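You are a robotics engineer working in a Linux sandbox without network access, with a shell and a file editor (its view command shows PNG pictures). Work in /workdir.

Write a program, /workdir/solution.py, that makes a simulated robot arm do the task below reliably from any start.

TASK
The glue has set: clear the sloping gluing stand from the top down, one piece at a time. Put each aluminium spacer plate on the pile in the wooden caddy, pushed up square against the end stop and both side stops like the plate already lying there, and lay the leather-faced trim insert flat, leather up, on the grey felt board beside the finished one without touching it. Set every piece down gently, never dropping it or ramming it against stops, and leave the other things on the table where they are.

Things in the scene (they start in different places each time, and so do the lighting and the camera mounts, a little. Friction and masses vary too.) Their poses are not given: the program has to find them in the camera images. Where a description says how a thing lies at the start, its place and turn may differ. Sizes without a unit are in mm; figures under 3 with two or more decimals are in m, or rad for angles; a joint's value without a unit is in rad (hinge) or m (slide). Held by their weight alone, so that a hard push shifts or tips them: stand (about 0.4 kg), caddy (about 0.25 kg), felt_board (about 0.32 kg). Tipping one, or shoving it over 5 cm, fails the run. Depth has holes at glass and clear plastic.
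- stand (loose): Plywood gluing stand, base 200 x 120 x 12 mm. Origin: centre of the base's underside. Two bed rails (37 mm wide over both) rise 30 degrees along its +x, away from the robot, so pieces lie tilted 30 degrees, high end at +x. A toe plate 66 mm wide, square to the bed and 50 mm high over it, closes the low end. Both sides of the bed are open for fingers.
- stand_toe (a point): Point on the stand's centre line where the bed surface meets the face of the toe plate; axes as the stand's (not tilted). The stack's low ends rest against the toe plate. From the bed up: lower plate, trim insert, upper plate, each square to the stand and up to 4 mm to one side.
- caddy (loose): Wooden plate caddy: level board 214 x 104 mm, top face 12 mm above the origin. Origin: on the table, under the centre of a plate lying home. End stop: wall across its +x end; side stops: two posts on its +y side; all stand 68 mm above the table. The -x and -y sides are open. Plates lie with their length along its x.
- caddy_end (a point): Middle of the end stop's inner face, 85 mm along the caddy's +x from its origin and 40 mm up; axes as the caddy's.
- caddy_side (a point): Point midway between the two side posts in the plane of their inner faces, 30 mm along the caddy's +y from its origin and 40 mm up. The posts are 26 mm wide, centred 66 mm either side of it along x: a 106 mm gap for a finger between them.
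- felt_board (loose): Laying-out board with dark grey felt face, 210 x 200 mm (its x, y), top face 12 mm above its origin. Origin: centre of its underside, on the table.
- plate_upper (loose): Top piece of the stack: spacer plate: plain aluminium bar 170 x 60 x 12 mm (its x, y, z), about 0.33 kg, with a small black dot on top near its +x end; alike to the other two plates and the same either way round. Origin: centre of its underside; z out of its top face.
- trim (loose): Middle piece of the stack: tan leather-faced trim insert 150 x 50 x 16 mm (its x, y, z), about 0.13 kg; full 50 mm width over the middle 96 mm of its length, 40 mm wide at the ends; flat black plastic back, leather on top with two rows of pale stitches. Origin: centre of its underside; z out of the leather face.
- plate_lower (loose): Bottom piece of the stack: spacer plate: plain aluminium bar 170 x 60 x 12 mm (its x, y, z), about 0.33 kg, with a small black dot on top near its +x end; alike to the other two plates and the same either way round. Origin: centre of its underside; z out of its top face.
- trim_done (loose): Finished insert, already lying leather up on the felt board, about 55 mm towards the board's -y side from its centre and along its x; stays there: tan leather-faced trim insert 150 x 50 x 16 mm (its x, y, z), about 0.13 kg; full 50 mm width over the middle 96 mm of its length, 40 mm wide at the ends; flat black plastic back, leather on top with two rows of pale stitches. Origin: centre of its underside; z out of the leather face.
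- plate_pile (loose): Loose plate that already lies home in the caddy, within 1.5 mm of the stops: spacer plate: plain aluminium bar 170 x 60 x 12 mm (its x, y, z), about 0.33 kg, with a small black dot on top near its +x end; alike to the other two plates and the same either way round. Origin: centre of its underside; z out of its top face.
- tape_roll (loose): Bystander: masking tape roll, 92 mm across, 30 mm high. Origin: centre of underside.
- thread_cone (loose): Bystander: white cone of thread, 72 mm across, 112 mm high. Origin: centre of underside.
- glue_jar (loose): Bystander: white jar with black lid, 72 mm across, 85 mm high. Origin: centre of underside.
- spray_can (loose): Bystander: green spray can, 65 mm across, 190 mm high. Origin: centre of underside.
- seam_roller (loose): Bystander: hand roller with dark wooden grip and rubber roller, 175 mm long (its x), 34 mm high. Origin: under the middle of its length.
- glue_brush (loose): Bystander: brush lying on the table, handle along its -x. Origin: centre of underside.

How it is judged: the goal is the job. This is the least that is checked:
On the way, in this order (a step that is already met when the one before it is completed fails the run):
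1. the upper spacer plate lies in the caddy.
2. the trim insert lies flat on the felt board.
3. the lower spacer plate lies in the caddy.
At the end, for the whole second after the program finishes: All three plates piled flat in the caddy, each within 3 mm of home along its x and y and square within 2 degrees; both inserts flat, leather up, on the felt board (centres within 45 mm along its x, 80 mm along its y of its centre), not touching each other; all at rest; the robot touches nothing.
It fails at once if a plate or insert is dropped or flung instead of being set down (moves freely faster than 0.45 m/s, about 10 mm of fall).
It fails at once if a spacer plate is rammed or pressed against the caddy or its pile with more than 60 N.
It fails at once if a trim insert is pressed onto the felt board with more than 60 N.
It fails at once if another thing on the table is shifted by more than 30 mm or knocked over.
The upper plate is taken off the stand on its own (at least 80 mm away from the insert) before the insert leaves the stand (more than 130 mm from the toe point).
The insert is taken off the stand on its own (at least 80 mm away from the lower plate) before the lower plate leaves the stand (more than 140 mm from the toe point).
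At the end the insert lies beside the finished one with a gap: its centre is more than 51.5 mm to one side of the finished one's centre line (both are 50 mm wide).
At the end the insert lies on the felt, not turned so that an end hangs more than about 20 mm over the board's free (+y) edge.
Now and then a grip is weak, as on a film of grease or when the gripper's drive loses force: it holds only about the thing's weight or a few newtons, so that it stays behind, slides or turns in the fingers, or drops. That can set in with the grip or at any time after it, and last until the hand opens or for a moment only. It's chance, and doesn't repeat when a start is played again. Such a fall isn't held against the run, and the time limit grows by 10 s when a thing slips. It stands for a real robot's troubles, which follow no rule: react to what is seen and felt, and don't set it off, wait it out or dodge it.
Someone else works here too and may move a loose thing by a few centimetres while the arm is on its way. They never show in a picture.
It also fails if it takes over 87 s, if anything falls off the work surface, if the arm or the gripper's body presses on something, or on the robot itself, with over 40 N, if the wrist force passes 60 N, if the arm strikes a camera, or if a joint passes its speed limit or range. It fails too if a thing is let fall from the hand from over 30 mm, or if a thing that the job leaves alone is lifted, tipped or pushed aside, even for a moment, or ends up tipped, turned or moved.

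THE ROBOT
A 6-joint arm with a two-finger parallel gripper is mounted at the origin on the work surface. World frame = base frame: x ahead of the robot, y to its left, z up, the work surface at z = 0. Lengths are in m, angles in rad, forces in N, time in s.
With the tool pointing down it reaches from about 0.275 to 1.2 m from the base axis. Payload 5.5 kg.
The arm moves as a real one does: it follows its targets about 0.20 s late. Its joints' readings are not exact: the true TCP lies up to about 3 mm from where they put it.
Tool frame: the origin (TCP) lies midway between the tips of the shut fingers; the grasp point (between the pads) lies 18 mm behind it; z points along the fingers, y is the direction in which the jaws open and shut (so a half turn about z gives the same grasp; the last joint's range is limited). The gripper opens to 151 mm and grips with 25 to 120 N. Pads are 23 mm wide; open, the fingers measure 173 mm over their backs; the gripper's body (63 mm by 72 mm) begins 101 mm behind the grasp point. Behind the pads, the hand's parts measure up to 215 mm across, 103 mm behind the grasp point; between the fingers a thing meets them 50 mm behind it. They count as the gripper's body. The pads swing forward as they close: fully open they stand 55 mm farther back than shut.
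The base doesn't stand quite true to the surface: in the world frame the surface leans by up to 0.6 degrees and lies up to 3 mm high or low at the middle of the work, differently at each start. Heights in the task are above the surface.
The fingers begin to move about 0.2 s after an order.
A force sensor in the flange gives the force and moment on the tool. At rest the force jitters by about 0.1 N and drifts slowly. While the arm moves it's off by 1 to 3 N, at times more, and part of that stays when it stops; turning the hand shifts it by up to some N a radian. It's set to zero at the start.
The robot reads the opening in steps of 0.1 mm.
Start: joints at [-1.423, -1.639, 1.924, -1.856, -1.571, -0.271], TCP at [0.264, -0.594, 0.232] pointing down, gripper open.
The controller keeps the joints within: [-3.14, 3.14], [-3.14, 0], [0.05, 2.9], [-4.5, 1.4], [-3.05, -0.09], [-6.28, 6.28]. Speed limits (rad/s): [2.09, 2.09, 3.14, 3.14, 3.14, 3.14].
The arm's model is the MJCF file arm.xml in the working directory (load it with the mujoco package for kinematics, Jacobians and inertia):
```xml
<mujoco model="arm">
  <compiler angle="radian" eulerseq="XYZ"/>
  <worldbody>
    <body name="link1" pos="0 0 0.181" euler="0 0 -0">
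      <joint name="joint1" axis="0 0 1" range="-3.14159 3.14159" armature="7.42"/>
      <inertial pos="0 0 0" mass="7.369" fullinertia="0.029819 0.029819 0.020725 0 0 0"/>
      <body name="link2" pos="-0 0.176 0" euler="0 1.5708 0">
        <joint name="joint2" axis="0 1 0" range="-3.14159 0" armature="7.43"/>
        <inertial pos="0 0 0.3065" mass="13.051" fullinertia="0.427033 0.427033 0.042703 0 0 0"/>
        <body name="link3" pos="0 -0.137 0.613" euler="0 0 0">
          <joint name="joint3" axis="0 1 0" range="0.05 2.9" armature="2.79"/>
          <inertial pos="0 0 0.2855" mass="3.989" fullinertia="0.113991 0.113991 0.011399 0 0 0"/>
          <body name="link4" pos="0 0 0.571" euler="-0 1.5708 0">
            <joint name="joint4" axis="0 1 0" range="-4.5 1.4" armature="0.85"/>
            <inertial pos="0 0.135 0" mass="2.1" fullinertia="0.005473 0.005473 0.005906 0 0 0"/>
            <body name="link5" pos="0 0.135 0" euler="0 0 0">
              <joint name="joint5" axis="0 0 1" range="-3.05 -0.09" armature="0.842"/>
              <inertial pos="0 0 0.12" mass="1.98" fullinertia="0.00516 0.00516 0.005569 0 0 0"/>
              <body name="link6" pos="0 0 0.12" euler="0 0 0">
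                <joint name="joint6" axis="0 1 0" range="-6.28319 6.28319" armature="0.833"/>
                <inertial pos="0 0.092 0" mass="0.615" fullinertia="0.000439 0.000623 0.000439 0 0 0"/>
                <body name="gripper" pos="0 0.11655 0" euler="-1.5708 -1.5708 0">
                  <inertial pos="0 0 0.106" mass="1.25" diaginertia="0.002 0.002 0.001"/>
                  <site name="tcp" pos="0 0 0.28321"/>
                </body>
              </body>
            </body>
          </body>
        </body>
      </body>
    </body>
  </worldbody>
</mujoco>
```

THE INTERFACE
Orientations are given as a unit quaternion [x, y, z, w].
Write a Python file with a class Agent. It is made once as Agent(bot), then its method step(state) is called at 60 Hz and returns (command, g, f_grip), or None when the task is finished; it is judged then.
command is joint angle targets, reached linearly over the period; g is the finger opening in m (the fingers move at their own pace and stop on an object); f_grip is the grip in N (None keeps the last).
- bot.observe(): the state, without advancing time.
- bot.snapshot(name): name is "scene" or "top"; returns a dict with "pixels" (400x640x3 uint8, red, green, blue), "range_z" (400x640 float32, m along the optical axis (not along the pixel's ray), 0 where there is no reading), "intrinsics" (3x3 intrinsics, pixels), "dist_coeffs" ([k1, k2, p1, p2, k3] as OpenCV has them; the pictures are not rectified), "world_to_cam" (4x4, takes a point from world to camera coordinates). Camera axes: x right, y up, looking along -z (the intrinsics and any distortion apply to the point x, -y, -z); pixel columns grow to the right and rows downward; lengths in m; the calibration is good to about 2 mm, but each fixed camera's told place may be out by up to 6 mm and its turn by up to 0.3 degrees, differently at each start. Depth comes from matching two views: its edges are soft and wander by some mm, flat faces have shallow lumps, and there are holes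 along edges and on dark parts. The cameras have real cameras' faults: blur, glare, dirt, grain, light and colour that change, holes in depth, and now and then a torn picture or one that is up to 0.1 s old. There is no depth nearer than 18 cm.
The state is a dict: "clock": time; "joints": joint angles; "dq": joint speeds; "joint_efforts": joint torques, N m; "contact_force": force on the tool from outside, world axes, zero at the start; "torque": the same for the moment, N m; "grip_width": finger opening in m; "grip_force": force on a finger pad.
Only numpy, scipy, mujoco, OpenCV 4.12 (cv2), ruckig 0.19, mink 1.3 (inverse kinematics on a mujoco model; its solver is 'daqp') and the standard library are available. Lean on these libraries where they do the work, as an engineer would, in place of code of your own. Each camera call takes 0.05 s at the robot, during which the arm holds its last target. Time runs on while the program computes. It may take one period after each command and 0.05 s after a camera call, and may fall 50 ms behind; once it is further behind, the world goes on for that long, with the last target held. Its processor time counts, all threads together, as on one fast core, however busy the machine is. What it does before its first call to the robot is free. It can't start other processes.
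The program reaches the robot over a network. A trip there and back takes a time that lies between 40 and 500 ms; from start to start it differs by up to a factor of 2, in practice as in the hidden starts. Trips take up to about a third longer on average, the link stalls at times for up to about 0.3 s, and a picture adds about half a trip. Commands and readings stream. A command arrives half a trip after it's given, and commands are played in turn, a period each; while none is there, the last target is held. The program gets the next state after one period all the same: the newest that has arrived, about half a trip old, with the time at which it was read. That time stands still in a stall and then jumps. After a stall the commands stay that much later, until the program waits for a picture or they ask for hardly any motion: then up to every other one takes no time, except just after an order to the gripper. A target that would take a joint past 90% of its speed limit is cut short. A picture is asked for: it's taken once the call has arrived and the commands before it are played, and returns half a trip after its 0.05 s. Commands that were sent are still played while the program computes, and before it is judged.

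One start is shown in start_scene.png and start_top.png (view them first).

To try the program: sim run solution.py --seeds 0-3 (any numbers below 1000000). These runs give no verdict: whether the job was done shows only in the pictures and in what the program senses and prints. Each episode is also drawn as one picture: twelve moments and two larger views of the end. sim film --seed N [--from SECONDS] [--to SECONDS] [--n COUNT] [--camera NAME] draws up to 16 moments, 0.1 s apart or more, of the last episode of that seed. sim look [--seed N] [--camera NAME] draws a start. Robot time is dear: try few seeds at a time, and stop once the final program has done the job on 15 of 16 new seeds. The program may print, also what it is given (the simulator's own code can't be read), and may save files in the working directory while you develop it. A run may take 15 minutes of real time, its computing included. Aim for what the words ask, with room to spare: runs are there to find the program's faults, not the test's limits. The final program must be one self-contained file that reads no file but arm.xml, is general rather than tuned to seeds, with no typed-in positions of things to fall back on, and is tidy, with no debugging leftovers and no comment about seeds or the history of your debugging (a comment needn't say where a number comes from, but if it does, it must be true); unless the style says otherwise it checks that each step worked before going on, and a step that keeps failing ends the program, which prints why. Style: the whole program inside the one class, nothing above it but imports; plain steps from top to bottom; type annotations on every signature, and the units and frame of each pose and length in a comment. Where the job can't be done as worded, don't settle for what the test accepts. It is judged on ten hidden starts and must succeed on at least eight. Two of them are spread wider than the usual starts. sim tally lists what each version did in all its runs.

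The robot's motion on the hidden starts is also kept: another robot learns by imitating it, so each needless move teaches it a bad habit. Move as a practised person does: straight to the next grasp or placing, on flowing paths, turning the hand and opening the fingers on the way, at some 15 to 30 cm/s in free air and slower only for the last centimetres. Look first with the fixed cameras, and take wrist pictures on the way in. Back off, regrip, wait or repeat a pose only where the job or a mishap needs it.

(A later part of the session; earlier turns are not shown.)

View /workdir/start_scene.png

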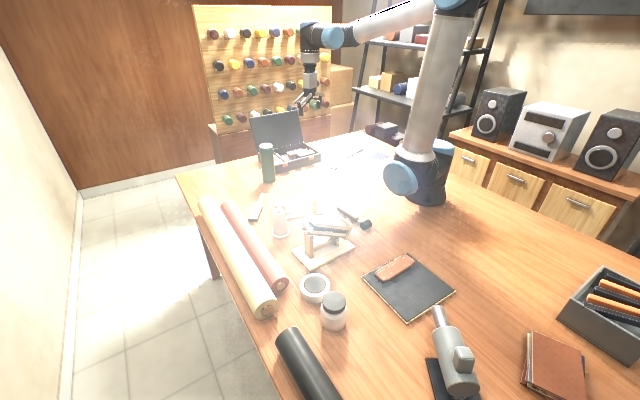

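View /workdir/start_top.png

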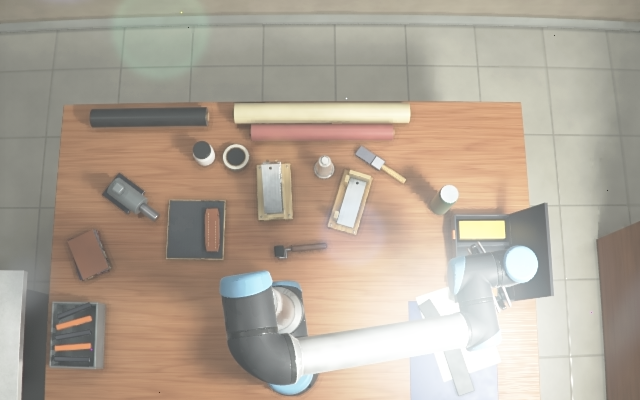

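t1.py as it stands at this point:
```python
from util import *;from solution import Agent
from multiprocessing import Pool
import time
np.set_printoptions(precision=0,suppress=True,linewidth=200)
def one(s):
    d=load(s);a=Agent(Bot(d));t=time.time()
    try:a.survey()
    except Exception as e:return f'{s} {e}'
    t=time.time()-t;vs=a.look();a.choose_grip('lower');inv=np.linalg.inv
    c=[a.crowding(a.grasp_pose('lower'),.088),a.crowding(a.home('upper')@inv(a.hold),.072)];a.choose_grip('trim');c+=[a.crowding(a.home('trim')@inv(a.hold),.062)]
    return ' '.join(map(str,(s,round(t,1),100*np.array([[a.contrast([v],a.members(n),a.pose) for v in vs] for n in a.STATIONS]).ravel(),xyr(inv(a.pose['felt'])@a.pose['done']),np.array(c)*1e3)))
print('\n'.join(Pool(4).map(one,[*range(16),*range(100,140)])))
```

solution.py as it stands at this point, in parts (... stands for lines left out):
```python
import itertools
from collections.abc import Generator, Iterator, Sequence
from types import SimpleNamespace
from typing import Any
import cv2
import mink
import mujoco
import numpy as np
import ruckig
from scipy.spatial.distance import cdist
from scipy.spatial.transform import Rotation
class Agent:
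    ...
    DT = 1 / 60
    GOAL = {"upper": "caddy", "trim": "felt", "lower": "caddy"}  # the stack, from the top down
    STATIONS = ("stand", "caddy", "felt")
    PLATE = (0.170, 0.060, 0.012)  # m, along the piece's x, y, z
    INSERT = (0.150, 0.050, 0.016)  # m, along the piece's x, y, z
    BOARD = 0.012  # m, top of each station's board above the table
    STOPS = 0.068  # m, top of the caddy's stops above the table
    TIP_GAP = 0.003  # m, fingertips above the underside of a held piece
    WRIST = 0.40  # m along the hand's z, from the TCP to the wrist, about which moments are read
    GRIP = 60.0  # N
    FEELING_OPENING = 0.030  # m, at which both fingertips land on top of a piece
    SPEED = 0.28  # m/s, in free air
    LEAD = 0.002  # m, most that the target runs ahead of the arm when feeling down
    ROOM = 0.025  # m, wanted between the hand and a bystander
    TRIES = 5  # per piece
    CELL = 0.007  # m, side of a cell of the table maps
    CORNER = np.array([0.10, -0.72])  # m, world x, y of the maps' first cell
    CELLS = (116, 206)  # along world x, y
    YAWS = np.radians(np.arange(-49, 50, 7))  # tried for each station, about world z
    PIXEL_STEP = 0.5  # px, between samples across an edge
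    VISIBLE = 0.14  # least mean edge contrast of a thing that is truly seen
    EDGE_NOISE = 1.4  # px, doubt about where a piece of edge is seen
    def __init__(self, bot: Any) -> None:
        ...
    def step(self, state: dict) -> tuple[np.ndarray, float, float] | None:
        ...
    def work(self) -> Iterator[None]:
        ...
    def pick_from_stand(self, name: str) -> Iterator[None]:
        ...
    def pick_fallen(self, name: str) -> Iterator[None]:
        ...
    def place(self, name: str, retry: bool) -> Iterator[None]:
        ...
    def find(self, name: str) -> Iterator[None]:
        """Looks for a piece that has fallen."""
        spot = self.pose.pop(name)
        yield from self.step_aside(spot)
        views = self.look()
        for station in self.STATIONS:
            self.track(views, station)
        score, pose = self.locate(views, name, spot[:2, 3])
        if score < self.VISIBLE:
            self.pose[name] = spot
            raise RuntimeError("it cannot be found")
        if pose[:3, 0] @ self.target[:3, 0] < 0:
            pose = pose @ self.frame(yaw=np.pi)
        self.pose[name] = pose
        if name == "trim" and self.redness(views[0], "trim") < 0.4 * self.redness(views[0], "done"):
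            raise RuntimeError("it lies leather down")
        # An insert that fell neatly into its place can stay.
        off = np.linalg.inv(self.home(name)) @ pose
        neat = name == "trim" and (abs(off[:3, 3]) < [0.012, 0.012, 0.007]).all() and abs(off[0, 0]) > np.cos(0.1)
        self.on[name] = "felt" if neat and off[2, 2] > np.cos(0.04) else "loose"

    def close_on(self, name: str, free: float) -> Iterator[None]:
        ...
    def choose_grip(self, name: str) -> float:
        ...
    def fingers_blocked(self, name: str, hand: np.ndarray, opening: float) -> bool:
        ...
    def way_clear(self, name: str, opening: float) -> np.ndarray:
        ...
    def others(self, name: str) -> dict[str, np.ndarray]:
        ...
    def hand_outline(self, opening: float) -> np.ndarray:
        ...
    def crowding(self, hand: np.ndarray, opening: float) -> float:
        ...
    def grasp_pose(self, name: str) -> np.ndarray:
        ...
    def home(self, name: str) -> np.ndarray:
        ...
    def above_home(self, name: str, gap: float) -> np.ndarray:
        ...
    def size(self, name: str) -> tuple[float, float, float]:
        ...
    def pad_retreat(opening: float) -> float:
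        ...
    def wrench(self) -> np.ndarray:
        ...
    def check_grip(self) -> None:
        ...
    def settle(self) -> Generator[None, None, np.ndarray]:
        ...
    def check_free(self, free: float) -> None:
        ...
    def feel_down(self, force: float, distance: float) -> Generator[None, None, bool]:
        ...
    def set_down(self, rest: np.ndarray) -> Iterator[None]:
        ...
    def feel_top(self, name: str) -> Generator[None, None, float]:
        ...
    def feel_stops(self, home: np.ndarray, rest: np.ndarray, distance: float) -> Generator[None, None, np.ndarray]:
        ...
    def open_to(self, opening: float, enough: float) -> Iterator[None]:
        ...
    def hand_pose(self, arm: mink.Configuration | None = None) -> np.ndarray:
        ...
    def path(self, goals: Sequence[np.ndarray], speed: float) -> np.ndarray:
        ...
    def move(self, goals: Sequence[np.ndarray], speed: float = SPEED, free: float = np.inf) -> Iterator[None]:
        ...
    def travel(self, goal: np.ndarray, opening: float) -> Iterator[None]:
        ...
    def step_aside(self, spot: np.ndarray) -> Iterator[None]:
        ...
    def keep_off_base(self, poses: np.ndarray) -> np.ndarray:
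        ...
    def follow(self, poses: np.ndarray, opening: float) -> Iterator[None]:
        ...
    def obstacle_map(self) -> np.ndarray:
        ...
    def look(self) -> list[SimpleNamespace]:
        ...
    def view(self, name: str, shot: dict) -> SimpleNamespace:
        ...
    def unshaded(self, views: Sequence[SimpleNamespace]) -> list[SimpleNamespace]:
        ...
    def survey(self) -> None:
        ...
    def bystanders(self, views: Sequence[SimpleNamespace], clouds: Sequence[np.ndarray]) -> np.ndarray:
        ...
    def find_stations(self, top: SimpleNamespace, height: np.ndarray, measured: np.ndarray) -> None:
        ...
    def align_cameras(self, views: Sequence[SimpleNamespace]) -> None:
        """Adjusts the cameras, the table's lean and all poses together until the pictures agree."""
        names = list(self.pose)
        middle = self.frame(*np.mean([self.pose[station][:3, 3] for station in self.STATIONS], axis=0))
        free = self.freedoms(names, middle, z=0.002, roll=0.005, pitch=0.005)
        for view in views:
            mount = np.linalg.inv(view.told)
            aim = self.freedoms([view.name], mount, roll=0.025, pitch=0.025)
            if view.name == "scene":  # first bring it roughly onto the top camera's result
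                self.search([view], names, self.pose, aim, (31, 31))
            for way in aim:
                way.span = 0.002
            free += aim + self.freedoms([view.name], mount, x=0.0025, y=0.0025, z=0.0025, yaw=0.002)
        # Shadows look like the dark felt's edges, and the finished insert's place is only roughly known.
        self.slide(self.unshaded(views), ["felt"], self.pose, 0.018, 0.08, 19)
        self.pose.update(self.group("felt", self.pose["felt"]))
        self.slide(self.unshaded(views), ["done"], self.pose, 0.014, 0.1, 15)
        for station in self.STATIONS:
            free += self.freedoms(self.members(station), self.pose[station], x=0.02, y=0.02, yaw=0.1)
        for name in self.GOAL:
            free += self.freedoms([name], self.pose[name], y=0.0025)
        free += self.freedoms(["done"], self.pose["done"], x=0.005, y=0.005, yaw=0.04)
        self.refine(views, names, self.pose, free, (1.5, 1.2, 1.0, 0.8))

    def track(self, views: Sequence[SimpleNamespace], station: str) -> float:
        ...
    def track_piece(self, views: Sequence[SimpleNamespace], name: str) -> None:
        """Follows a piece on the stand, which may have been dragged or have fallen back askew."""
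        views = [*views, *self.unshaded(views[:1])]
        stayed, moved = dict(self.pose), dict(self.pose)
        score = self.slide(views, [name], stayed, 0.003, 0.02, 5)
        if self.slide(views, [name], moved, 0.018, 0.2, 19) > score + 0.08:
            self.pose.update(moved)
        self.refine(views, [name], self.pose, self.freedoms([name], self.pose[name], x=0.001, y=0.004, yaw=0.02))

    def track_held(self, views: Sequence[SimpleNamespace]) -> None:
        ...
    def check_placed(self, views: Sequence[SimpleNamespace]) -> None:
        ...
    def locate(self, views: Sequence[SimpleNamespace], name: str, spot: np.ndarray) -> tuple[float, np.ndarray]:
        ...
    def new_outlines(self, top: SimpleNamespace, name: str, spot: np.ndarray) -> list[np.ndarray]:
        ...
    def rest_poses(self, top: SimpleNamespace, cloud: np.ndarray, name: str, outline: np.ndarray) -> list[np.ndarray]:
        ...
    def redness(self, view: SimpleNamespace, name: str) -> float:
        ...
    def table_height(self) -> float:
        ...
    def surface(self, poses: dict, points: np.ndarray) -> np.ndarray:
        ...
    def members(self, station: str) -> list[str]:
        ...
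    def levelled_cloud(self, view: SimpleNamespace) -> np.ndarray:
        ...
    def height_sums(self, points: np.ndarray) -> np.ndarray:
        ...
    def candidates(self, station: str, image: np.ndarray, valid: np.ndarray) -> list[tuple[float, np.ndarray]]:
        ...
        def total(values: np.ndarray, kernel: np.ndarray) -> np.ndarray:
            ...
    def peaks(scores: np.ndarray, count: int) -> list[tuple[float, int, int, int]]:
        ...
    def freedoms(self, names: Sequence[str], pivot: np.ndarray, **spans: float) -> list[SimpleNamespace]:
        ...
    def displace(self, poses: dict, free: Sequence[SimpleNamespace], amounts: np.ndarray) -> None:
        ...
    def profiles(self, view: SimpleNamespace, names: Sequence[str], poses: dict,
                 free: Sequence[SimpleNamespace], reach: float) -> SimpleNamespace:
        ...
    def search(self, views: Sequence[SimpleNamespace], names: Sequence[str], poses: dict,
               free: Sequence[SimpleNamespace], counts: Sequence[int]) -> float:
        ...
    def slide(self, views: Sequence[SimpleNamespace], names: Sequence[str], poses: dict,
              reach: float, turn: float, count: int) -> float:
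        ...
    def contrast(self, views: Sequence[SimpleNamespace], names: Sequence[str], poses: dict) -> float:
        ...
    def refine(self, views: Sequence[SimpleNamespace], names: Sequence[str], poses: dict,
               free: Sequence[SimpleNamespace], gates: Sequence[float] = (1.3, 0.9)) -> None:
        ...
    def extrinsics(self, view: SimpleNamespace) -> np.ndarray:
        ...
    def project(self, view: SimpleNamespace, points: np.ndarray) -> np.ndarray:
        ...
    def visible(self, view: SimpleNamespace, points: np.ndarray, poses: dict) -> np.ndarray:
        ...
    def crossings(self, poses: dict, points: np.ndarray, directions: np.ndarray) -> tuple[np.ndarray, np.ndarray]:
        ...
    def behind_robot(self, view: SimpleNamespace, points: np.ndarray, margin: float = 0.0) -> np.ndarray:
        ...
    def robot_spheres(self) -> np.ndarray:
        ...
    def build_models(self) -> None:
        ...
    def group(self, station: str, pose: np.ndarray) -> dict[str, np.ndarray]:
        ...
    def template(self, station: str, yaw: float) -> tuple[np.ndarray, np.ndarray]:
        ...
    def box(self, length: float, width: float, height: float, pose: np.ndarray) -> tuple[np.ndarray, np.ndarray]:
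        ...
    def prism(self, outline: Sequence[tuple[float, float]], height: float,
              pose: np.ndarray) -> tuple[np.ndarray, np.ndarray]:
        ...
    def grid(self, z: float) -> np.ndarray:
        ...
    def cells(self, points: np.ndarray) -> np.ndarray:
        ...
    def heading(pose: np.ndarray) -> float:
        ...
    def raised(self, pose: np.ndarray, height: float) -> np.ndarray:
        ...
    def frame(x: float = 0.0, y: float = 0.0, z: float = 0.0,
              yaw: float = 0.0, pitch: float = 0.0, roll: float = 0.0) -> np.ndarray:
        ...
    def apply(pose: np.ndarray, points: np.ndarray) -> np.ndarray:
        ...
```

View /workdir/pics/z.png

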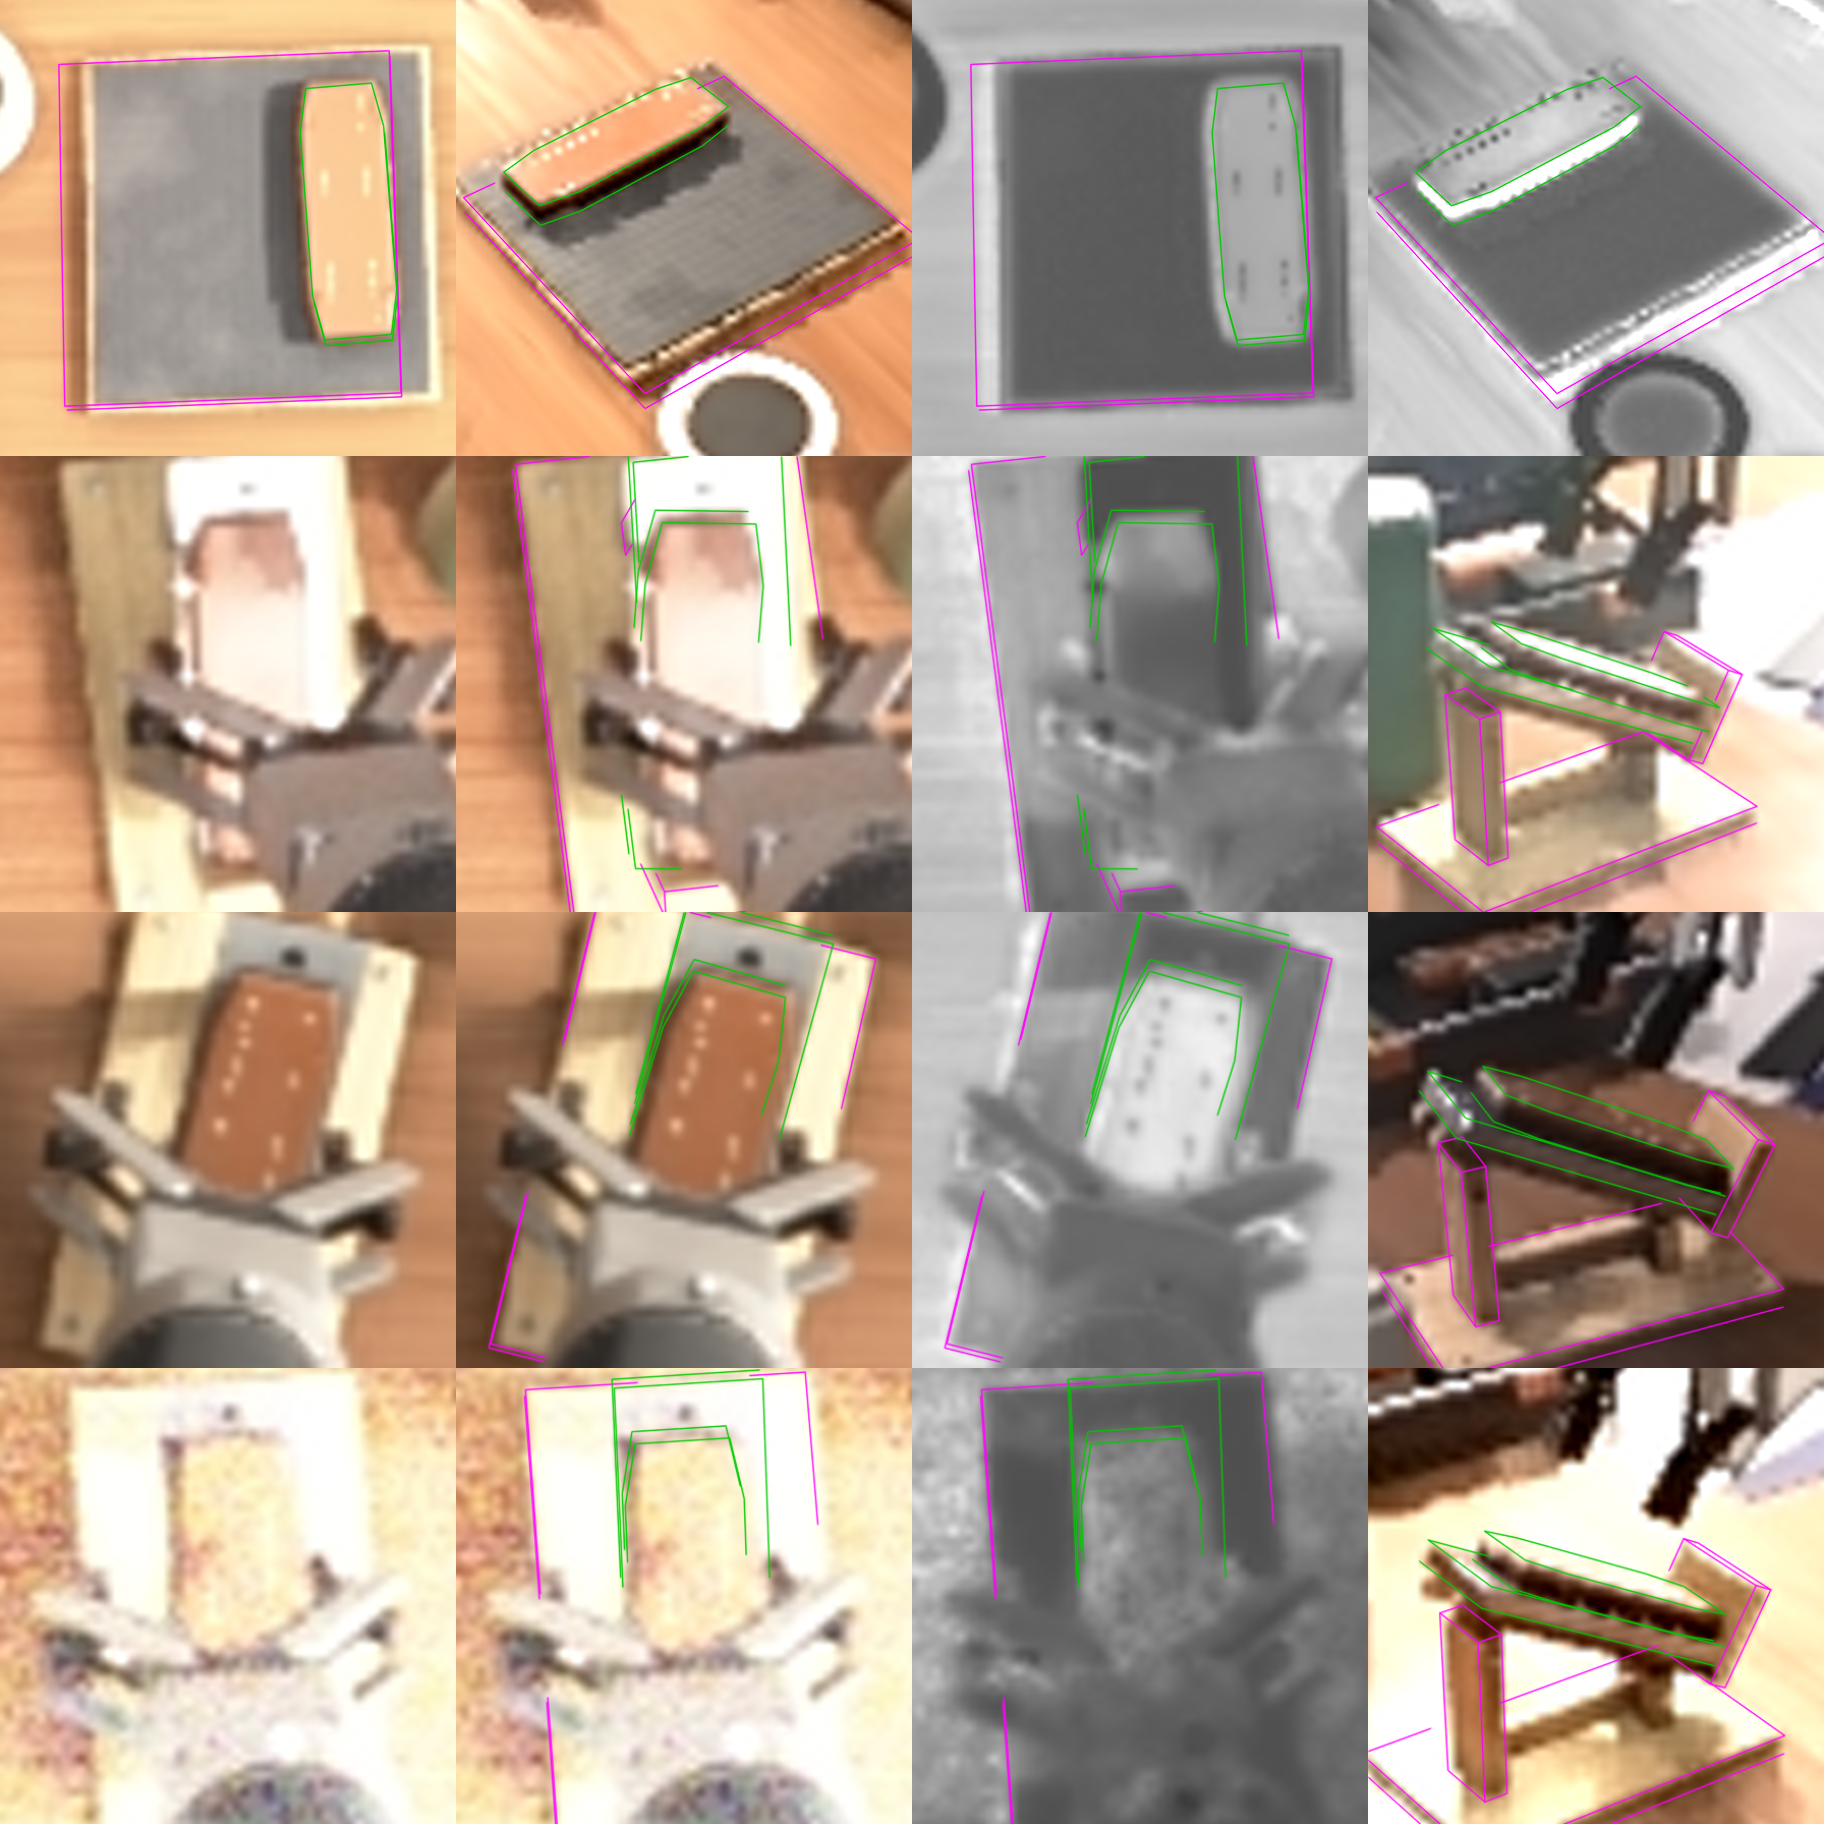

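```bash
cd /workdir; python - <<'E'
s=open('solution.py').read()
def rep(a,b):
    global s
    assert s.count(a)==1,(s.count(a),a);s=s.replace(a,b)
def between(a,b,new):
    global s
    i=s.index(a);j=s.index(b,i);s=s[:i]+new+s[j:]
between("        # Shadows look like the dark felt","        for station in self.STATIONS:\n            free +=",'''        # Shadows look like the dark felt's edges, so it is fitted by hue, starting from the insert on it.
        hues = self.unshaded(views)
        self.slide(hues, ["done"], self.pose, 0.024, 0.16, 21)
        self.pose["felt"] = self.pose["done"] @ np.linalg.inv(self.group("felt", np.eye(4))["done"])
        leeway = self.freedoms(["felt"], self.pose["done"], x=0.014, y=0.010, yaw=0.1)
        self.search(hues, ["felt"], self.pose, leeway, (15, 11, 11))
''')
rep("moved, 0.018, 0.2, 19) > score + 0.08","moved, 0.011, 0.11, 13) > score + 0.08")
open('solution.py','w').write(s)
E
export OPENBLAS_NUM_THREADS=1; python t1.py | awk '{print $1,$7,$8,$9,$10,$11,$12}' | paste - - - ; sed -n 1,520p solution.py
```

```text
0 58. 36.] [ -2. -49. 2.]	1 62. 40.] [ 3. -55. -3.]	2 47. 24.] [ 9. -57. -3.]
3 53. 44.] [ 0. -56. -5.]	4 42. 22.] [ 2. -58. -0.]	5 50. 32.] [ 9. -60. 3.]
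6 50. 26.] [-10. -51. -1.] [0.	7 60. 28.] [ 1. -56. 1.]	8 55. 38.] [ 2. -56. -2.]
9 51. 41.] [ -0. -57. -4.]	10 66. 30.] [ -3. -59. -0.]	11 56. 46.] [ 2. -59. 3.]
12 60. 32.] [ 5. -54. -3.]	13 60. 37.] [ 10. -61. 4.]	14 70. 31.] [-10. -50. -4.] [
15 65. 27.] [ 4. -59. 5.]	100 45. 20.] [ 6. -53. -1.]	101 61. 39.] [ 7. -53. 4.]
102 65. 44.] [ -9. -51. 2.]	103 51. 44.] [ 6. -53. 2.]	104 60. 34.] [ -7. -57. 2.]
105 55. 37.] [ -8. -53. -1.]	106 59. 34.] [-12. -53. 3.] [0.	107 54. 32.] [ 8. -50. -2.]
108 62. 31.] [ 11. -50. -3.]	109 56. 37.] [ -7. -51. 2.]	110 65. 29.] [ 3. -55. 2.]
111 55. 33.] [ -6. -60. -1.]	112 61. 39.] [ -0. -55. 1.]	113 57. 31.] [ -9. -55. 0.]
114 45. 28.] [ -2. -64. 3.]	115 59. 26.] [-12. -62. -3.] [0.	116 67. 21.] [-12. -57. -1.] [0.
117 38. 24.] [ -1. -64. -3.]	118 42. 26.] [ -5. -56. -3.]	119 43. 44.] [ 7. -58. 4.]
120 44. 34.] [ 6. -58. -1.]	121 38. 32.] [ 1. -56. -3.]	122 61. 46.] [ 7. -59. -3.]
123 58. 20.] [-11. -56. 4.] [0.	124 66. 26.] [-10. -57. 5.] [0.	125 65. 33.] [-10. -52. 4.] [0.
126 56. 30.] [ -2. -56. 2.]	127 67. 35.] [ 5. -51. 0.]	128 56. 35.] [ -9. -55. -1.]
129 41. 34.] [ 8. -64. 0.]	130 64. 38.] [ -8. -61. 1.]	131 56. 41.] [ -5. -52. 2.]
132 59. 39.] [ 2. -59. -3.]	133 44. 28.] [ 7. -61. 4.]	134 53. 32.] [ 6. -52. -1.]
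135 52. 27.] [ -3. -52. 0.]	136 55. 28.] [ -6. -53. -1.]	137 67. 35.] [ 7. -61. 5.]
138 45. 34.] [ 9. -50. -3.]	139 38. 22.] [ 11. -54. 4.]	
import itertools
from collections.abc import Generator, Iterator, Sequence
from types import SimpleNamespace
from typing import Any

import cv2
import mink
import mujoco
import numpy as np
import ruckig
from scipy.spatial.distance import cdist
from scipy.spatial.transform import Rotation


class Agent:
    """Clears the gluing stand: plates into the caddy, the insert onto the felt.

    Lengths are in m, angles in rad, forces in N, times in s. A pose is a 4x4
    matrix in the world frame unless a comment names another frame. The hand
    frame lies at the TCP, z back along the fingers and y along the jaws' travel,
    so it is parallel to the frame of a piece that is held square.

    Things are found by fitting the edges of prism models to both cameras'
    pictures. The last millimetres, which the cameras cannot give, are felt.
    Steps are generators that yield once a period; a step that did not work
    raises RuntimeError.
    """

    DT = 1 / 60
    GOAL = {"upper": "caddy", "trim": "felt", "lower": "caddy"}  # the stack, from the top down
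    STATIONS = ("stand", "caddy", "felt")
    PLATE = (0.170, 0.060, 0.012)  # m, along the piece's x, y, z
    INSERT = (0.150, 0.050, 0.016)  # m, along the piece's x, y, z
    BOARD = 0.012  # m, top of each station's board above the table
    STOPS = 0.068  # m, top of the caddy's stops above the table
    TIP_GAP = 0.003  # m, fingertips above the underside of a held piece
    WRIST = 0.40  # m along the hand's z, from the TCP to the wrist, about which moments are read
    GRIP = 60.0  # N
    FEELING_OPENING = 0.030  # m, at which both fingertips land on top of a piece
    SPEED = 0.28  # m/s, in free air
    LEAD = 0.002  # m, most that the target runs ahead of the arm when feeling down
    ROOM = 0.025  # m, wanted between the hand and a bystander
    TRIES = 5  # per piece
    CELL = 0.007  # m, side of a cell of the table maps
    CORNER = np.array([0.10, -0.72])  # m, world x, y of the maps' first cell
    CELLS = (116, 206)  # along world x, y
    YAWS = np.radians(np.arange(-49, 50, 7))  # tried for each station, about world z
    PIXEL_STEP = 0.5  # px, between samples across an edge
    VISIBLE = 0.14  # least mean edge contrast of a thing that is truly seen
    EDGE_NOISE = 1.4  # px, doubt about where a piece of edge is seen

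    def __init__(self, bot: Any) -> None:
        cv2.setNumThreads(1)
        self.bot = bot
        model = mujoco.MjModel.from_xml_path("arm.xml")
        self.arm = mink.Configuration(model)  # at the commanded joints
        self.sensed = mink.Configuration(model)  # at the measured joints
        self.reach = mink.FrameTask("tcp", "site", 1.0, 1.0)
        self.limits = [mink.ConfigurationLimit(model)]
        self.flip = self.frame(roll=np.pi)  # tool frame in the hand frame, and back
        self.build_models()

        self.pose: dict[str, np.ndarray] = {}  # of each thing, as the cameras see it
        self.on: dict[str, str] = {}  # piece -> its station, "hand", "loose" or "lost"
        # Correction of each camera's told pose, acting on world points.
        self.camera_fix = {"top": np.eye(4), "scene": np.eye(4)}
        self.rays: dict[str, np.ndarray] = {}
        # Felt minus seen position at each station: m, in the frame of a piece there.
        self.felt_offset: dict[str, np.ndarray] = {}
        self.held: str | None = None
        self.hold = np.eye(4)  # pose of the held piece in the hand frame
        self.grip_width = 0.0  # m, as read when the held piece was gripped
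        self.last_rest = ("stand", np.eye(4))  # what the held piece lay on, and its pose there
        self.unchecked: str | None = None  # piece that was put down and not yet seen there
        self.robot = np.zeros((0, 4))  # spheres covering the robot in the last pictures
        self.clutter = np.zeros((0, 3))  # m, world points on the bystanders
        self.first_view: SimpleNamespace | None = None  # the top camera's, at the start

        self.state = bot.observe()
        self.arm.update(self.state["joints"])
        self.target = self.hand_pose(self.arm)
        self.opening = float(self.state["grip_width"])
        self.steps = self.work()

    def step(self, state: dict) -> tuple[np.ndarray, float, float] | None:
        self.state = state
        try:
            next(self.steps)
        except StopIteration:
            return None
        except RuntimeError as reason:
            print(f"Stopped: {reason}")
            return None
        self.reach.set_target(mink.SE3.from_matrix(self.target @ self.flip))
        for _ in range(2):
            speed = mink.solve_ik(self.arm, [self.reach], self.DT, "daqp", 1e-6, limits=self.limits)
            self.arm.integrate_inplace(speed, self.DT)
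        return self.arm.q, self.opening, self.GRIP

    # ------------------------------------------------------------------ the job

    def work(self) -> Iterator[None]:
        self.survey()
        failures, retry = dict.fromkeys(self.GOAL, 0), False
        while True:
            name = next((name for name, goal in self.GOAL.items() if self.on[name] != goal), None)
            try:
                if name is None:
                    yield from self.move([self.raised(self.target, 0.10)])
                    self.check_placed(self.look())
                    print("Done: both plates are home and the insert lies on the felt.")
                    return
                if self.on[name] == "stand":
                    yield from self.pick_from_stand(name)
                elif self.on[name] == "hand":
                    yield from self.place(name, retry)
                elif self.on[name] == "lost":
                    yield from self.find(name)
                else:
                    yield from self.pick_fallen(name)
                retry = False
            except RuntimeError as trouble:
                name = name or "lower"
                print(f"Trouble with the {name} piece: {trouble}")
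                failures[name] += 1
                if failures[name] >= self.TRIES:
                    raise RuntimeError(f"the {name} piece failed {self.TRIES} times") from trouble
                retry = self.held is not None
                if self.on[name] == "loose":
                    self.on[name] = "lost"
                if not self.held:
                    yield from self.open_to(self.size(name)[1] + 0.016, self.size(name)[1] + 0.008)

    def pick_from_stand(self, name: str) -> Iterator[None]:
        wide = self.choose_grip(name)
        must_feel = "stand" not in self.felt_offset

        # Go to just above the piece and see where it lies by now.
        hover = self.raised(self.grasp_pose(name), 0.06)
        yield from self.travel(hover, self.FEELING_OPENING if must_feel else wide)
        views = self.look()
        self.check_placed(views)
        self.track(views, "stand")
        self.track_piece(views, name)
        free = self.wrench()[2]

        # The first time, feel how high the stack lies: the pieces are too thin to grip by sight alone.
        if must_feel:
            rise = yield from self.feel_top(name)
            self.felt_offset["stand"] = np.array([0.0, 0.0, rise])
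            yield from self.open_to(wide, self.size(name)[1] + 0.010)
        yield from self.move([self.grasp_pose(name)], 0.15, free)
        yield from self.close_on(name, free)

    def pick_fallen(self, name: str) -> Iterator[None]:
        wide = self.choose_grip(name)
        shift = self.way_clear(name, wide)
        yield from self.travel(self.raised(self.grasp_pose(name), 0.06), self.FEELING_OPENING)
        free = (yield from self.settle())[2]
        rise = yield from self.feel_top(name)
        self.pose[name] = self.pose[name] @ self.frame(z=rise)

        # If it lies hard against something, draw it away under the fingertips.
        if shift.any():
            wide = self.size(name)[1] + 0.028
            for step in np.diff(np.linspace(0, shift, int(np.linalg.norm(shift) / (0.025 * self.DT))), axis=0):
                ease = np.clip((self.wrench()[2] - free - 9.0) * 2e-6, -3e-5, 3e-5)  # m a period, to press with 9 N
                self.target = self.frame(*step, ease) @ self.target
                yield
            self.pose[name] = self.frame(*shift) @ self.pose[name]
            self.target = self.raised(self.target, 0.002)
        yield from self.open_to(wide, wide - 0.004)

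        # What lies beside it is not known for sure, so the fingers feel their way down.
        grasp = self.grasp_pose(name)
        yield from self.move([self.raised(grasp, self.target[2, 3] - grasp[2, 3])])
        if (yield from self.feel_down(free + 6.0, self.target[2, 3] - grasp[2, 3])):
            raise RuntimeError("there is no room for a finger beside it")
        yield from self.close_on(name, free)

    def place(self, name: str, retry: bool) -> Iterator[None]:
        station = self.GOAL[name]
        if retry:
            self.felt_offset.pop(station, None)
        # m, kept from the stops on the way down; less once they have been felt.
        gap = 0.0 if station == "felt" else 0.007 if station in self.felt_offset else 0.013

        # Carry it to just above its place; see whether that has moved and how the piece is held.
        yield from self.travel(self.above_home(name, gap), self.opening)
        views = self.look()
        self.check_grip()
        self.track_held(views)
        if self.track(views, station) < self.VISIBLE:  # the arm hides it from one camera, glare from the other
            yield from self.step_aside(self.pose[station])
            self.track(self.look(), station)
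            yield from self.travel(self.above_home(name, gap), self.opening)
            yield from self.settle()
        hanging = self.wrench()[2]

        # Come down beside the stops. A piece that has slid in the fingers hangs lower, and maybe askew.
        home = self.home(name)
        slid = abs(self.state["grip_width"] - self.grip_width) > 0.0005
        start = home @ self.frame(-gap, -gap, 0.018 if slid else 0.011) @ np.linalg.inv(self.hold)
        yield from self.move([self.above_home(name, gap), start], 0.15, hanging)
        rest = yield from self.settle()

        # Push a plate over against the stops, clear of the pile; a doubtful one is first pressed level on it.
        found = np.zeros(3)  # m, where home was felt, in the frame of the expected home
        if station == "caddy":
            if slid or retry or rest[2] - hanging > 2.0:
                slid = True
                yield from self.set_down(rest)
                yield from self.move([self.raised(self.target, 0.007)])
                rest = yield from self.settle()
            found[:2] = (yield from self.feel_stops(home, rest, gap + (0.035 if retry else 0.016))) - gap
        yield from self.set_down(rest)
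        if not slid:
            found[2] = (np.linalg.inv(home) @ self.target @ self.hold)[2, 3]

        expected = self.felt_offset.get(station, np.zeros(3))
        self.felt_offset[station] = expected + found
        self.pose[name] = home @ self.frame(*-expected)
        self.on[name], self.unchecked, self.held = station, name, None
        yield from self.open_to(self.size(name)[1] + 0.012, self.size(name)[1] + 0.007)

    def find(self, name: str) -> Iterator[None]:
        """Looks for a piece that has fallen."""
        spot = self.pose.pop(name)
        yield from self.step_aside(spot)
        views = self.look()
        for station in self.STATIONS:
            self.track(views, station)
        score, pose = self.locate(views, name, spot[:2, 3])
        if score < self.VISIBLE:
            self.pose[name] = spot
            raise RuntimeError("it cannot be found")
        if pose[:3, 0] @ self.target[:3, 0] < 0:
            pose = pose @ self.frame(yaw=np.pi)
        self.pose[name] = pose
        if name == "trim" and self.redness(views[0], "trim") < 0.4 * self.redness(views[0], "done"):
            raise RuntimeError("it lies leather down")
        # An insert that fell neatly into its place can stay.
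        off = np.linalg.inv(self.home(name)) @ pose
        neat = name == "trim" and (abs(off[:3, 3]) < [0.012, 0.012, 0.007]).all() and abs(off[0, 0]) > np.cos(0.1)
        self.on[name] = "felt" if neat and off[2, 2] > np.cos(0.04) else "loose"

    def close_on(self, name: str, free: float) -> Iterator[None]:
        width = self.size(name)[1]
        for _ in range(int(1.6 / self.DT)):
            self.opening = max(self.opening - 0.06 * self.DT, width - 0.018)
            yield
            if self.state["grip_width"] > width + 0.004:
                self.check_free(free)
            if self.state["grip_force"] > 0.97 * self.GRIP:
                break
        self.opening = width - 0.018
        if abs(self.state["grip_width"] - width) > 0.007:
            self.on[name] = "lost"
            raise RuntimeError("it is not between the fingers")
        if self.state["grip_force"] < 0.5 * self.GRIP:
            raise RuntimeError("the grip is weak")
        self.last_rest = (self.on[name], self.pose[name])
        self.held, self.on[name], self.grip_width = name, "hand", self.state["grip_width"]

    def choose_grip(self, name: str) -> float:
        """Sets where along the piece to hold it, so that the hand has room; returns the opening (m)."""
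        width = self.size(name)[1]
        choices = []
        for along in (0.0, -0.012, 0.012, -0.022, 0.022):
            self.hold = self.frame(-along, 0, self.pad_retreat(width) - self.TIP_GAP)
            cost = 0.2 * abs(along)
            if self.GOAL[name] == "caddy":
                cost += self.crowding(self.home(name) @ self.frame(y=-0.004) @ np.linalg.inv(self.hold), width + 0.012)
            for spare in (0.028, 0.020, 0.014):
                crowding = self.crowding(self.grasp_pose(name), width + spare)
                blocked = self.on[name] == "loose" and self.fingers_blocked(name, self.grasp_pose(name), width + spare)
                choices.append((cost + crowding + blocked - 0.45 * spare, along, spare))
        _, along, spare = min(choices)
        self.hold = self.frame(-along, 0, self.pad_retreat(width) - self.TIP_GAP)
        return width + spare

    def fingers_blocked(self, name: str, hand: np.ndarray, opening: float) -> bool:
        """Whether the fingers, about to grip a piece, would meet a station or another piece."""
        outline = self.hand_outline(opening + 0.008)
        outline[:, 2] -= self.pad_retreat(opening + 0.008) - self.pad_retreat(self.size(name)[1])  # closing lowers them
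        points = self.apply(hand, outline)
        return bool((self.surface(self.others(name), points) > points[:, 2]).any())

    def way_clear(self, name: str, opening: float) -> np.ndarray:
        """Shortest slide (m, world x, y) after which a fallen piece can be gripped; zero if none is needed or helps."""
        length, width, _ = self.size(name)
        if self.fingers_blocked(name, self.grasp_pose(name), opening):
            underside = np.array([(x * length, y * width, 0.005) for x in np.linspace(-0.45, 0.45, 9) for y in (-0.45, 0.45)])
            for distance, turn in itertools.product((0.02, 0.035, 0.05), np.radians([90, -90, 135, -135, 45, -45])):
                angle = self.heading(self.pose[name]) + turn
                shift = self.frame(distance * np.cos(angle), distance * np.sin(angle))
                points, hand = self.apply(shift @ self.pose[name], underside), shift @ self.grasp_pose(name)
                if (self.surface(self.others(name), points) > points[:, 2]).any():
                    continue
                if cdist(points[:, :2], self.clutter[:, :2]).min(initial=1.0) < 0.008:
                    continue
                if not self.fingers_blocked(name, hand, width + 0.028):
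                    return shift[:2, 3]
        return np.zeros(2)

    def others(self, name: str) -> dict[str, np.ndarray]:
        return {other: pose for other, pose in self.pose.items() if other != name}

    def hand_outline(self, opening: float) -> np.ndarray:
        """Points (m, hand frame) up the outsides of both fingers, to the knuckles and the body."""
        profile = np.array([(0.002, 0.0), (0.012, 0.0), (0.014, 0.03), (0.025, 0.05), (0.032, 0.066), (0.024, 0.09)])
        profile = [*(profile + [opening / 2, self.pad_retreat(opening)]), (0.055, 0.13)]
        return np.array([(x, side * y, z) for y, z in profile for x in (-0.014, 0, 0.014) for side in (-1, 1)])

    def crowding(self, hand: np.ndarray, opening: float) -> float:
        """How much room (m) beside the bystanders the hand lacks, coming straight down to this pose."""
        outline = self.apply(hand, self.hand_outline(opening))
        near = self.clutter[np.linalg.norm(self.clutter[:, :2] - hand[:2, 3], axis=1) < 0.16]
        distance = cdist(outline[:, :2], near[:, :2])[outline[:, 2:] < near[:, 2] + 0.01]
        return self.ROOM - float(distance.min(initial=self.ROOM))

    def grasp_pose(self, name: str) -> np.ndarray:
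        offset = self.felt_offset.get(self.on[name], np.zeros(3))
        return self.pose[name] @ self.frame(*offset) @ np.linalg.inv(self.hold)

    def home(self, name: str) -> np.ndarray:
        """Pose at which the piece belongs."""
        station = self.GOAL[name]
        base = self.pose[station] @ self.frame(*self.felt_offset.get(station, np.zeros(3)))
        if station == "caddy":
            below = sum(place == "caddy" for piece, place in self.on.items() if piece != name)
            return base @ self.frame(z=self.BOARD + below * self.PLATE[2])
        # Level with the finished insert, unless a bystander reaches over the felt there.
        done = (np.linalg.inv(self.pose["felt"]) @ self.pose["done"])[1, 3]
        choices = []
        for x in np.linspace(-0.026, 0.026, 5):  # m, felt frame
            for apart in (0.088, 0.081, 0.075):  # m, between the inserts' centre lines
                pose = base @ self.frame(x, min(done + apart, 0.06), self.BOARD)
                crowding = self.crowding(pose @ np.linalg.inv(self.hold), self.INSERT[1] + 0.012)
                choices.append((crowding + 0.1 * abs(x) - 0.3 * apart, pose))
        return min(choices, key=lambda choice: choice[0])[1]

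    def above_home(self, name: str, gap: float) -> np.ndarray:
        """Hand pose with the piece higher than the stops, and `gap` (m) short of them."""
        pose = self.home(name) @ self.frame(-gap, -gap)
        pose[2, 3] = self.pose[self.GOAL[name]][2, 3] + self.STOPS + 0.022
        return pose @ np.linalg.inv(self.hold)

    def size(self, name: str) -> tuple[float, float, float]:
        return self.INSERT if name == "trim" else self.PLATE

    @staticmethod
    def pad_retreat(opening: float) -> float:
        """How far (m) the fingertips stand behind the TCP: they swing on 80 mm links."""
        return 0.08 - float(np.sqrt(0.08**2 - (opening / 2) ** 2))

    # ------------------------------------------------------------------ feeling

    def wrench(self) -> np.ndarray:
        """Force (N) and moment (N m, about the wrist) on the hand, world axes."""
        return np.r_[self.state["contact_force"], self.state["torque"]]

    def check_grip(self) -> None:
        """Notices that the held piece is gone, and notes where to look for it."""
        name = self.held
        if name is None or self.state["grip_width"] > self.size(name)[1] - 0.009:
            return
        support, rest = self.last_rest
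        spot = self.hand_pose() @ self.hold
        stayed = support == "stand" and np.linalg.norm((spot - rest)[:3, 3] * [4, 4, 1]) < 0.05
        self.on[name], self.pose[name] = ("stand", rest) if stayed else ("lost", spot)
        self.held = None
        raise RuntimeError("it slipped out of the fingers")

    def settle(self) -> Generator[None, None, np.ndarray]:
        """Lets the arm catch up with its target; returns the wrench at rest."""
        readings = []
        for _ in range(int(1.0 / self.DT)):
            if np.linalg.norm(self.hand_pose()[:3, 3] - self.target[:3, 3]) < 0.0012:
                readings.append(self.wrench())
            if len(readings) >= 4:
                return np.mean(readings, axis=0)
            yield
        raise RuntimeError("the arm is held back by something")

    def check_free(self, free: float) -> None:
        """Backs off if the upward force has risen far above `free` (N)."""
        if self.wrench()[2] - free > 15.0:
            self.target = self.raised(self.hand_pose(), 0.004)
            raise RuntimeError("something is in the way")

    def feel_down(self, force: float, distance: float) -> Generator[None, None, bool]:
        """Lowers the hand by `distance` (m), or until the upward force passes `force` (N); says if it did.

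        The target's short lead over the arm bounds the force even when the link stalls.
        """
        lowest = self.target[2, 3] - distance
        for _ in range(int(10.0 / self.DT)):
            self.check_grip()
            z = self.hand_pose()[2, 3]
            if self.wrench()[2] > force:
                self.target = self.raised(self.target, z - self.target[2, 3])
                return True
            if z < lowest + 0.0006:
                return False
            ahead = max(self.target[2, 3] - 0.012 * self.DT, z - self.LEAD, lowest)
            self.target = self.raised(self.target, min(ahead - self.target[2, 3], 0.0))
            yield
        raise RuntimeError("the arm does not go down")

    def set_down(self, rest: np.ndarray) -> Iterator[None]:
        """Lowers the held piece until it lies flat; `rest` is the wrench while it hangs free."""
        # Rubbing on the stops carries a few newtons too, so it takes 7 N to count as down.
        if not (yield from self.feel_down(rest[2] + 7.0, 0.035)):
            raise RuntimeError("nothing was felt below it")
        force, moment = (self.wrench() - rest).reshape(2, 3) @ self.target[:3, :3]  # hand frame
        support = -(moment[1] + self.WRIST * force[0]) / force[2] - self.hold[0, 3]  # m, along the piece's x
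        if abs(support) > 0.05:  # only one end is down: going on turns it flat between the pads
            yield from self.feel_down(rest[2] + 18.0, 0.015)

    def feel_top(self, name: str) -> Generator[None, None, float]:
        """Touches a piece with the fingertips; returns how much (m) higher along its z it lies than seen."""
        _, width, thickness = self.size(name)
        depth = thickness - self.TIP_GAP + self.pad_retreat(width) - self.pad_retreat(self.FEELING_OPENING)
        top = self.grasp_pose(name) @ self.frame(z=depth)
        yield from self.move([self.raised(top, 0.010)], 0.15, self.wrench()[2])
        rest = yield from self.settle()
        if not (yield from self.feel_down(rest[2] + 2.5, 0.022)):
            raise RuntimeError("its top was not felt")
        return float((np.linalg.inv(top) @ self.target)[2, 3])

    def feel_stops(self, home: np.ndarray, rest: np.ndarray, distance: float) -> Generator[None, None, np.ndarray]:
        """Slides the held plate along the caddy's x and y until the end stop and both posts are felt.

        Returns how far (m) along each axis it had gone by then.
        """
        axes = home[:3, :2]
        start, origin = self.target.copy(), self.hand_pose()[:3, 3]
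        sent, touched, first_post = np.zeros(2), np.full(2, np.nan), np.inf
        while np.isnan(touched).any():
            self.check_grip()
            gone = (self.hand_pose()[:3, 3] - origin) @ axes
            # The moment over the hand's length tells a sideways force far better than the force reading.
            moment = (self.wrench() - rest)[3:] @ home[:3, :3]
            push = np.array([moment[1], -moment[0]]) / self.WRIST
            felt = np.isnan(touched) & (push > 0.38) & (push > 0.9 * push[::-1])  # more than mere rubbing
            if felt[1]:
                # One post alone twists the hand; going on turns the light caddy square to the plate.
                first_post = min(first_post, gone[1])
                felt[1] = abs(moment[2] / push[1] + self.hold[0, 3]) < 0.042 or gone[1] > first_post + 0.007
            touched[felt] = gone[felt]
            sent[felt] = np.minimum(sent, gone + 0.0014)[felt]
            free = np.isnan(touched)
            if (gone[free] > distance).any():
                raise RuntimeError("a stop of the caddy was not felt")
            sent[free] = np.maximum(sent, np.minimum(sent + 0.012 * self.DT, gone + 0.0032))[free]
            self.target = self.frame(*(axes @ sent)) @ start
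            yield
        return touched

    def open_to(self, opening: float, enough: float) -> Iterator[None]:
        """Orders an opening (m) and waits until the fingers have passed `enough` (m)."""
        self.opening = opening
        for _ in range(int(2.0 / self.DT)):
            if self.state["grip_width"] > enough:
                return
            yield
        raise RuntimeError("the fingers did not open")

    # ------------------------------------------------------------------- moving

    def hand_pose(self, arm: mink.Configuration | None = None) -> np.ndarray:
        """Pose of the hand at the given joints, by default the measured ones."""
        if arm is None:
            arm = self.sensed
            arm.update(self.state["joints"])
        return arm.get_transform_frame_to_world("tcp", "site").as_matrix() @ self.flip

    def path(self, goals: Sequence[np.ndarray], speed: float) -> np.ndarray:
        """Hand poses, one a period, along straight legs that overlap to round the corners."""
        legs, begin, end = [], 0.0, 0.0
        for a, b in zip([self.target, *goals], goals):
            shift = b[:3, 3] - a[:3, 3]
            turn = Rotation.from_matrix(b[:3, :3] @ a[:3, :3].T).as_rotvec()
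            length = max(np.linalg.norm(shift), 0.25 * np.linalg.norm(turn), 1e-5)
            wish, profile = ruckig.InputParameter(1), ruckig.Trajectory(1)
            wish.target_position = [length]
            wish.max_velocity, wish.max_acceleration, wish.max_jerk = [speed], [0.8], [6.0]
            ruckig.Ruckig(1).calculate(wish, profile)
            begin = max(begin, end - min(0.48, 0.58 * (end - begin), profile.duration))
            end = begin + profile.duration
            legs.append((begin, profile, shift / length, turn / length))
        times = np.arange(self.DT, end + self.DT, self.DT)
        poses = np.tile(self.target, (len(times), 1, 1))
        for begin, profile, shift, turn in legs:
            gone = np.array([profile.at_time(t)[0] for t in np.clip(times - begin, 0, profile.duration)])
            poses[:, :3, 3] += gone * shift
            poses[:, :3, :3] = Rotation.from_rotvec(gone * turn).as_matrix() @ poses[:, :3, :3]
        return poses

    def move(self, goals: Sequence[np.ndarray], speed: float = SPEED, free: float = np.inf) -> Iterator[None]:
        """Moves through the goals; `free` (N) is the upward force to expect with nothing in the way."""
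        for _ in self.follow(self.path(goals, speed), self.opening):
            yield
            self.check_free(free)

    def travel(self, goal: np.ndarray, opening: float) -> Iterator[None]:
        """Lifts off and crosses to `goal`, no higher than the things on the way demand."""
        if np.linalg.norm((goal - self.target)[:2, 3]) < 0.03 and self.target[2, 3] > goal[2, 3] - 0.02:
            self.opening = opening
            yield from self.move([goal])
            return
        ground = self.obstacle_map()
        length, width, _ = self.size(self.held) if self.held else (0.024, 0.11, 0.0)
        # m, hand frame: the underside of the piece or the fingertips, then the knuckles.
        body = [(x * length / 2, y * width / 2, 0) for x in np.linspace(-1, 1, 7) for y in (-1, 0, 1)]
        body = np.array(body + [(0, y, 0.09) for y in (-0.08, 0.08)])
        lift = 0.06 if self.target[2, 3] < 0.2 else 0.0
        best = (np.inf, None)
        for level in np.arange(0.10, 0.31, 0.02):
```

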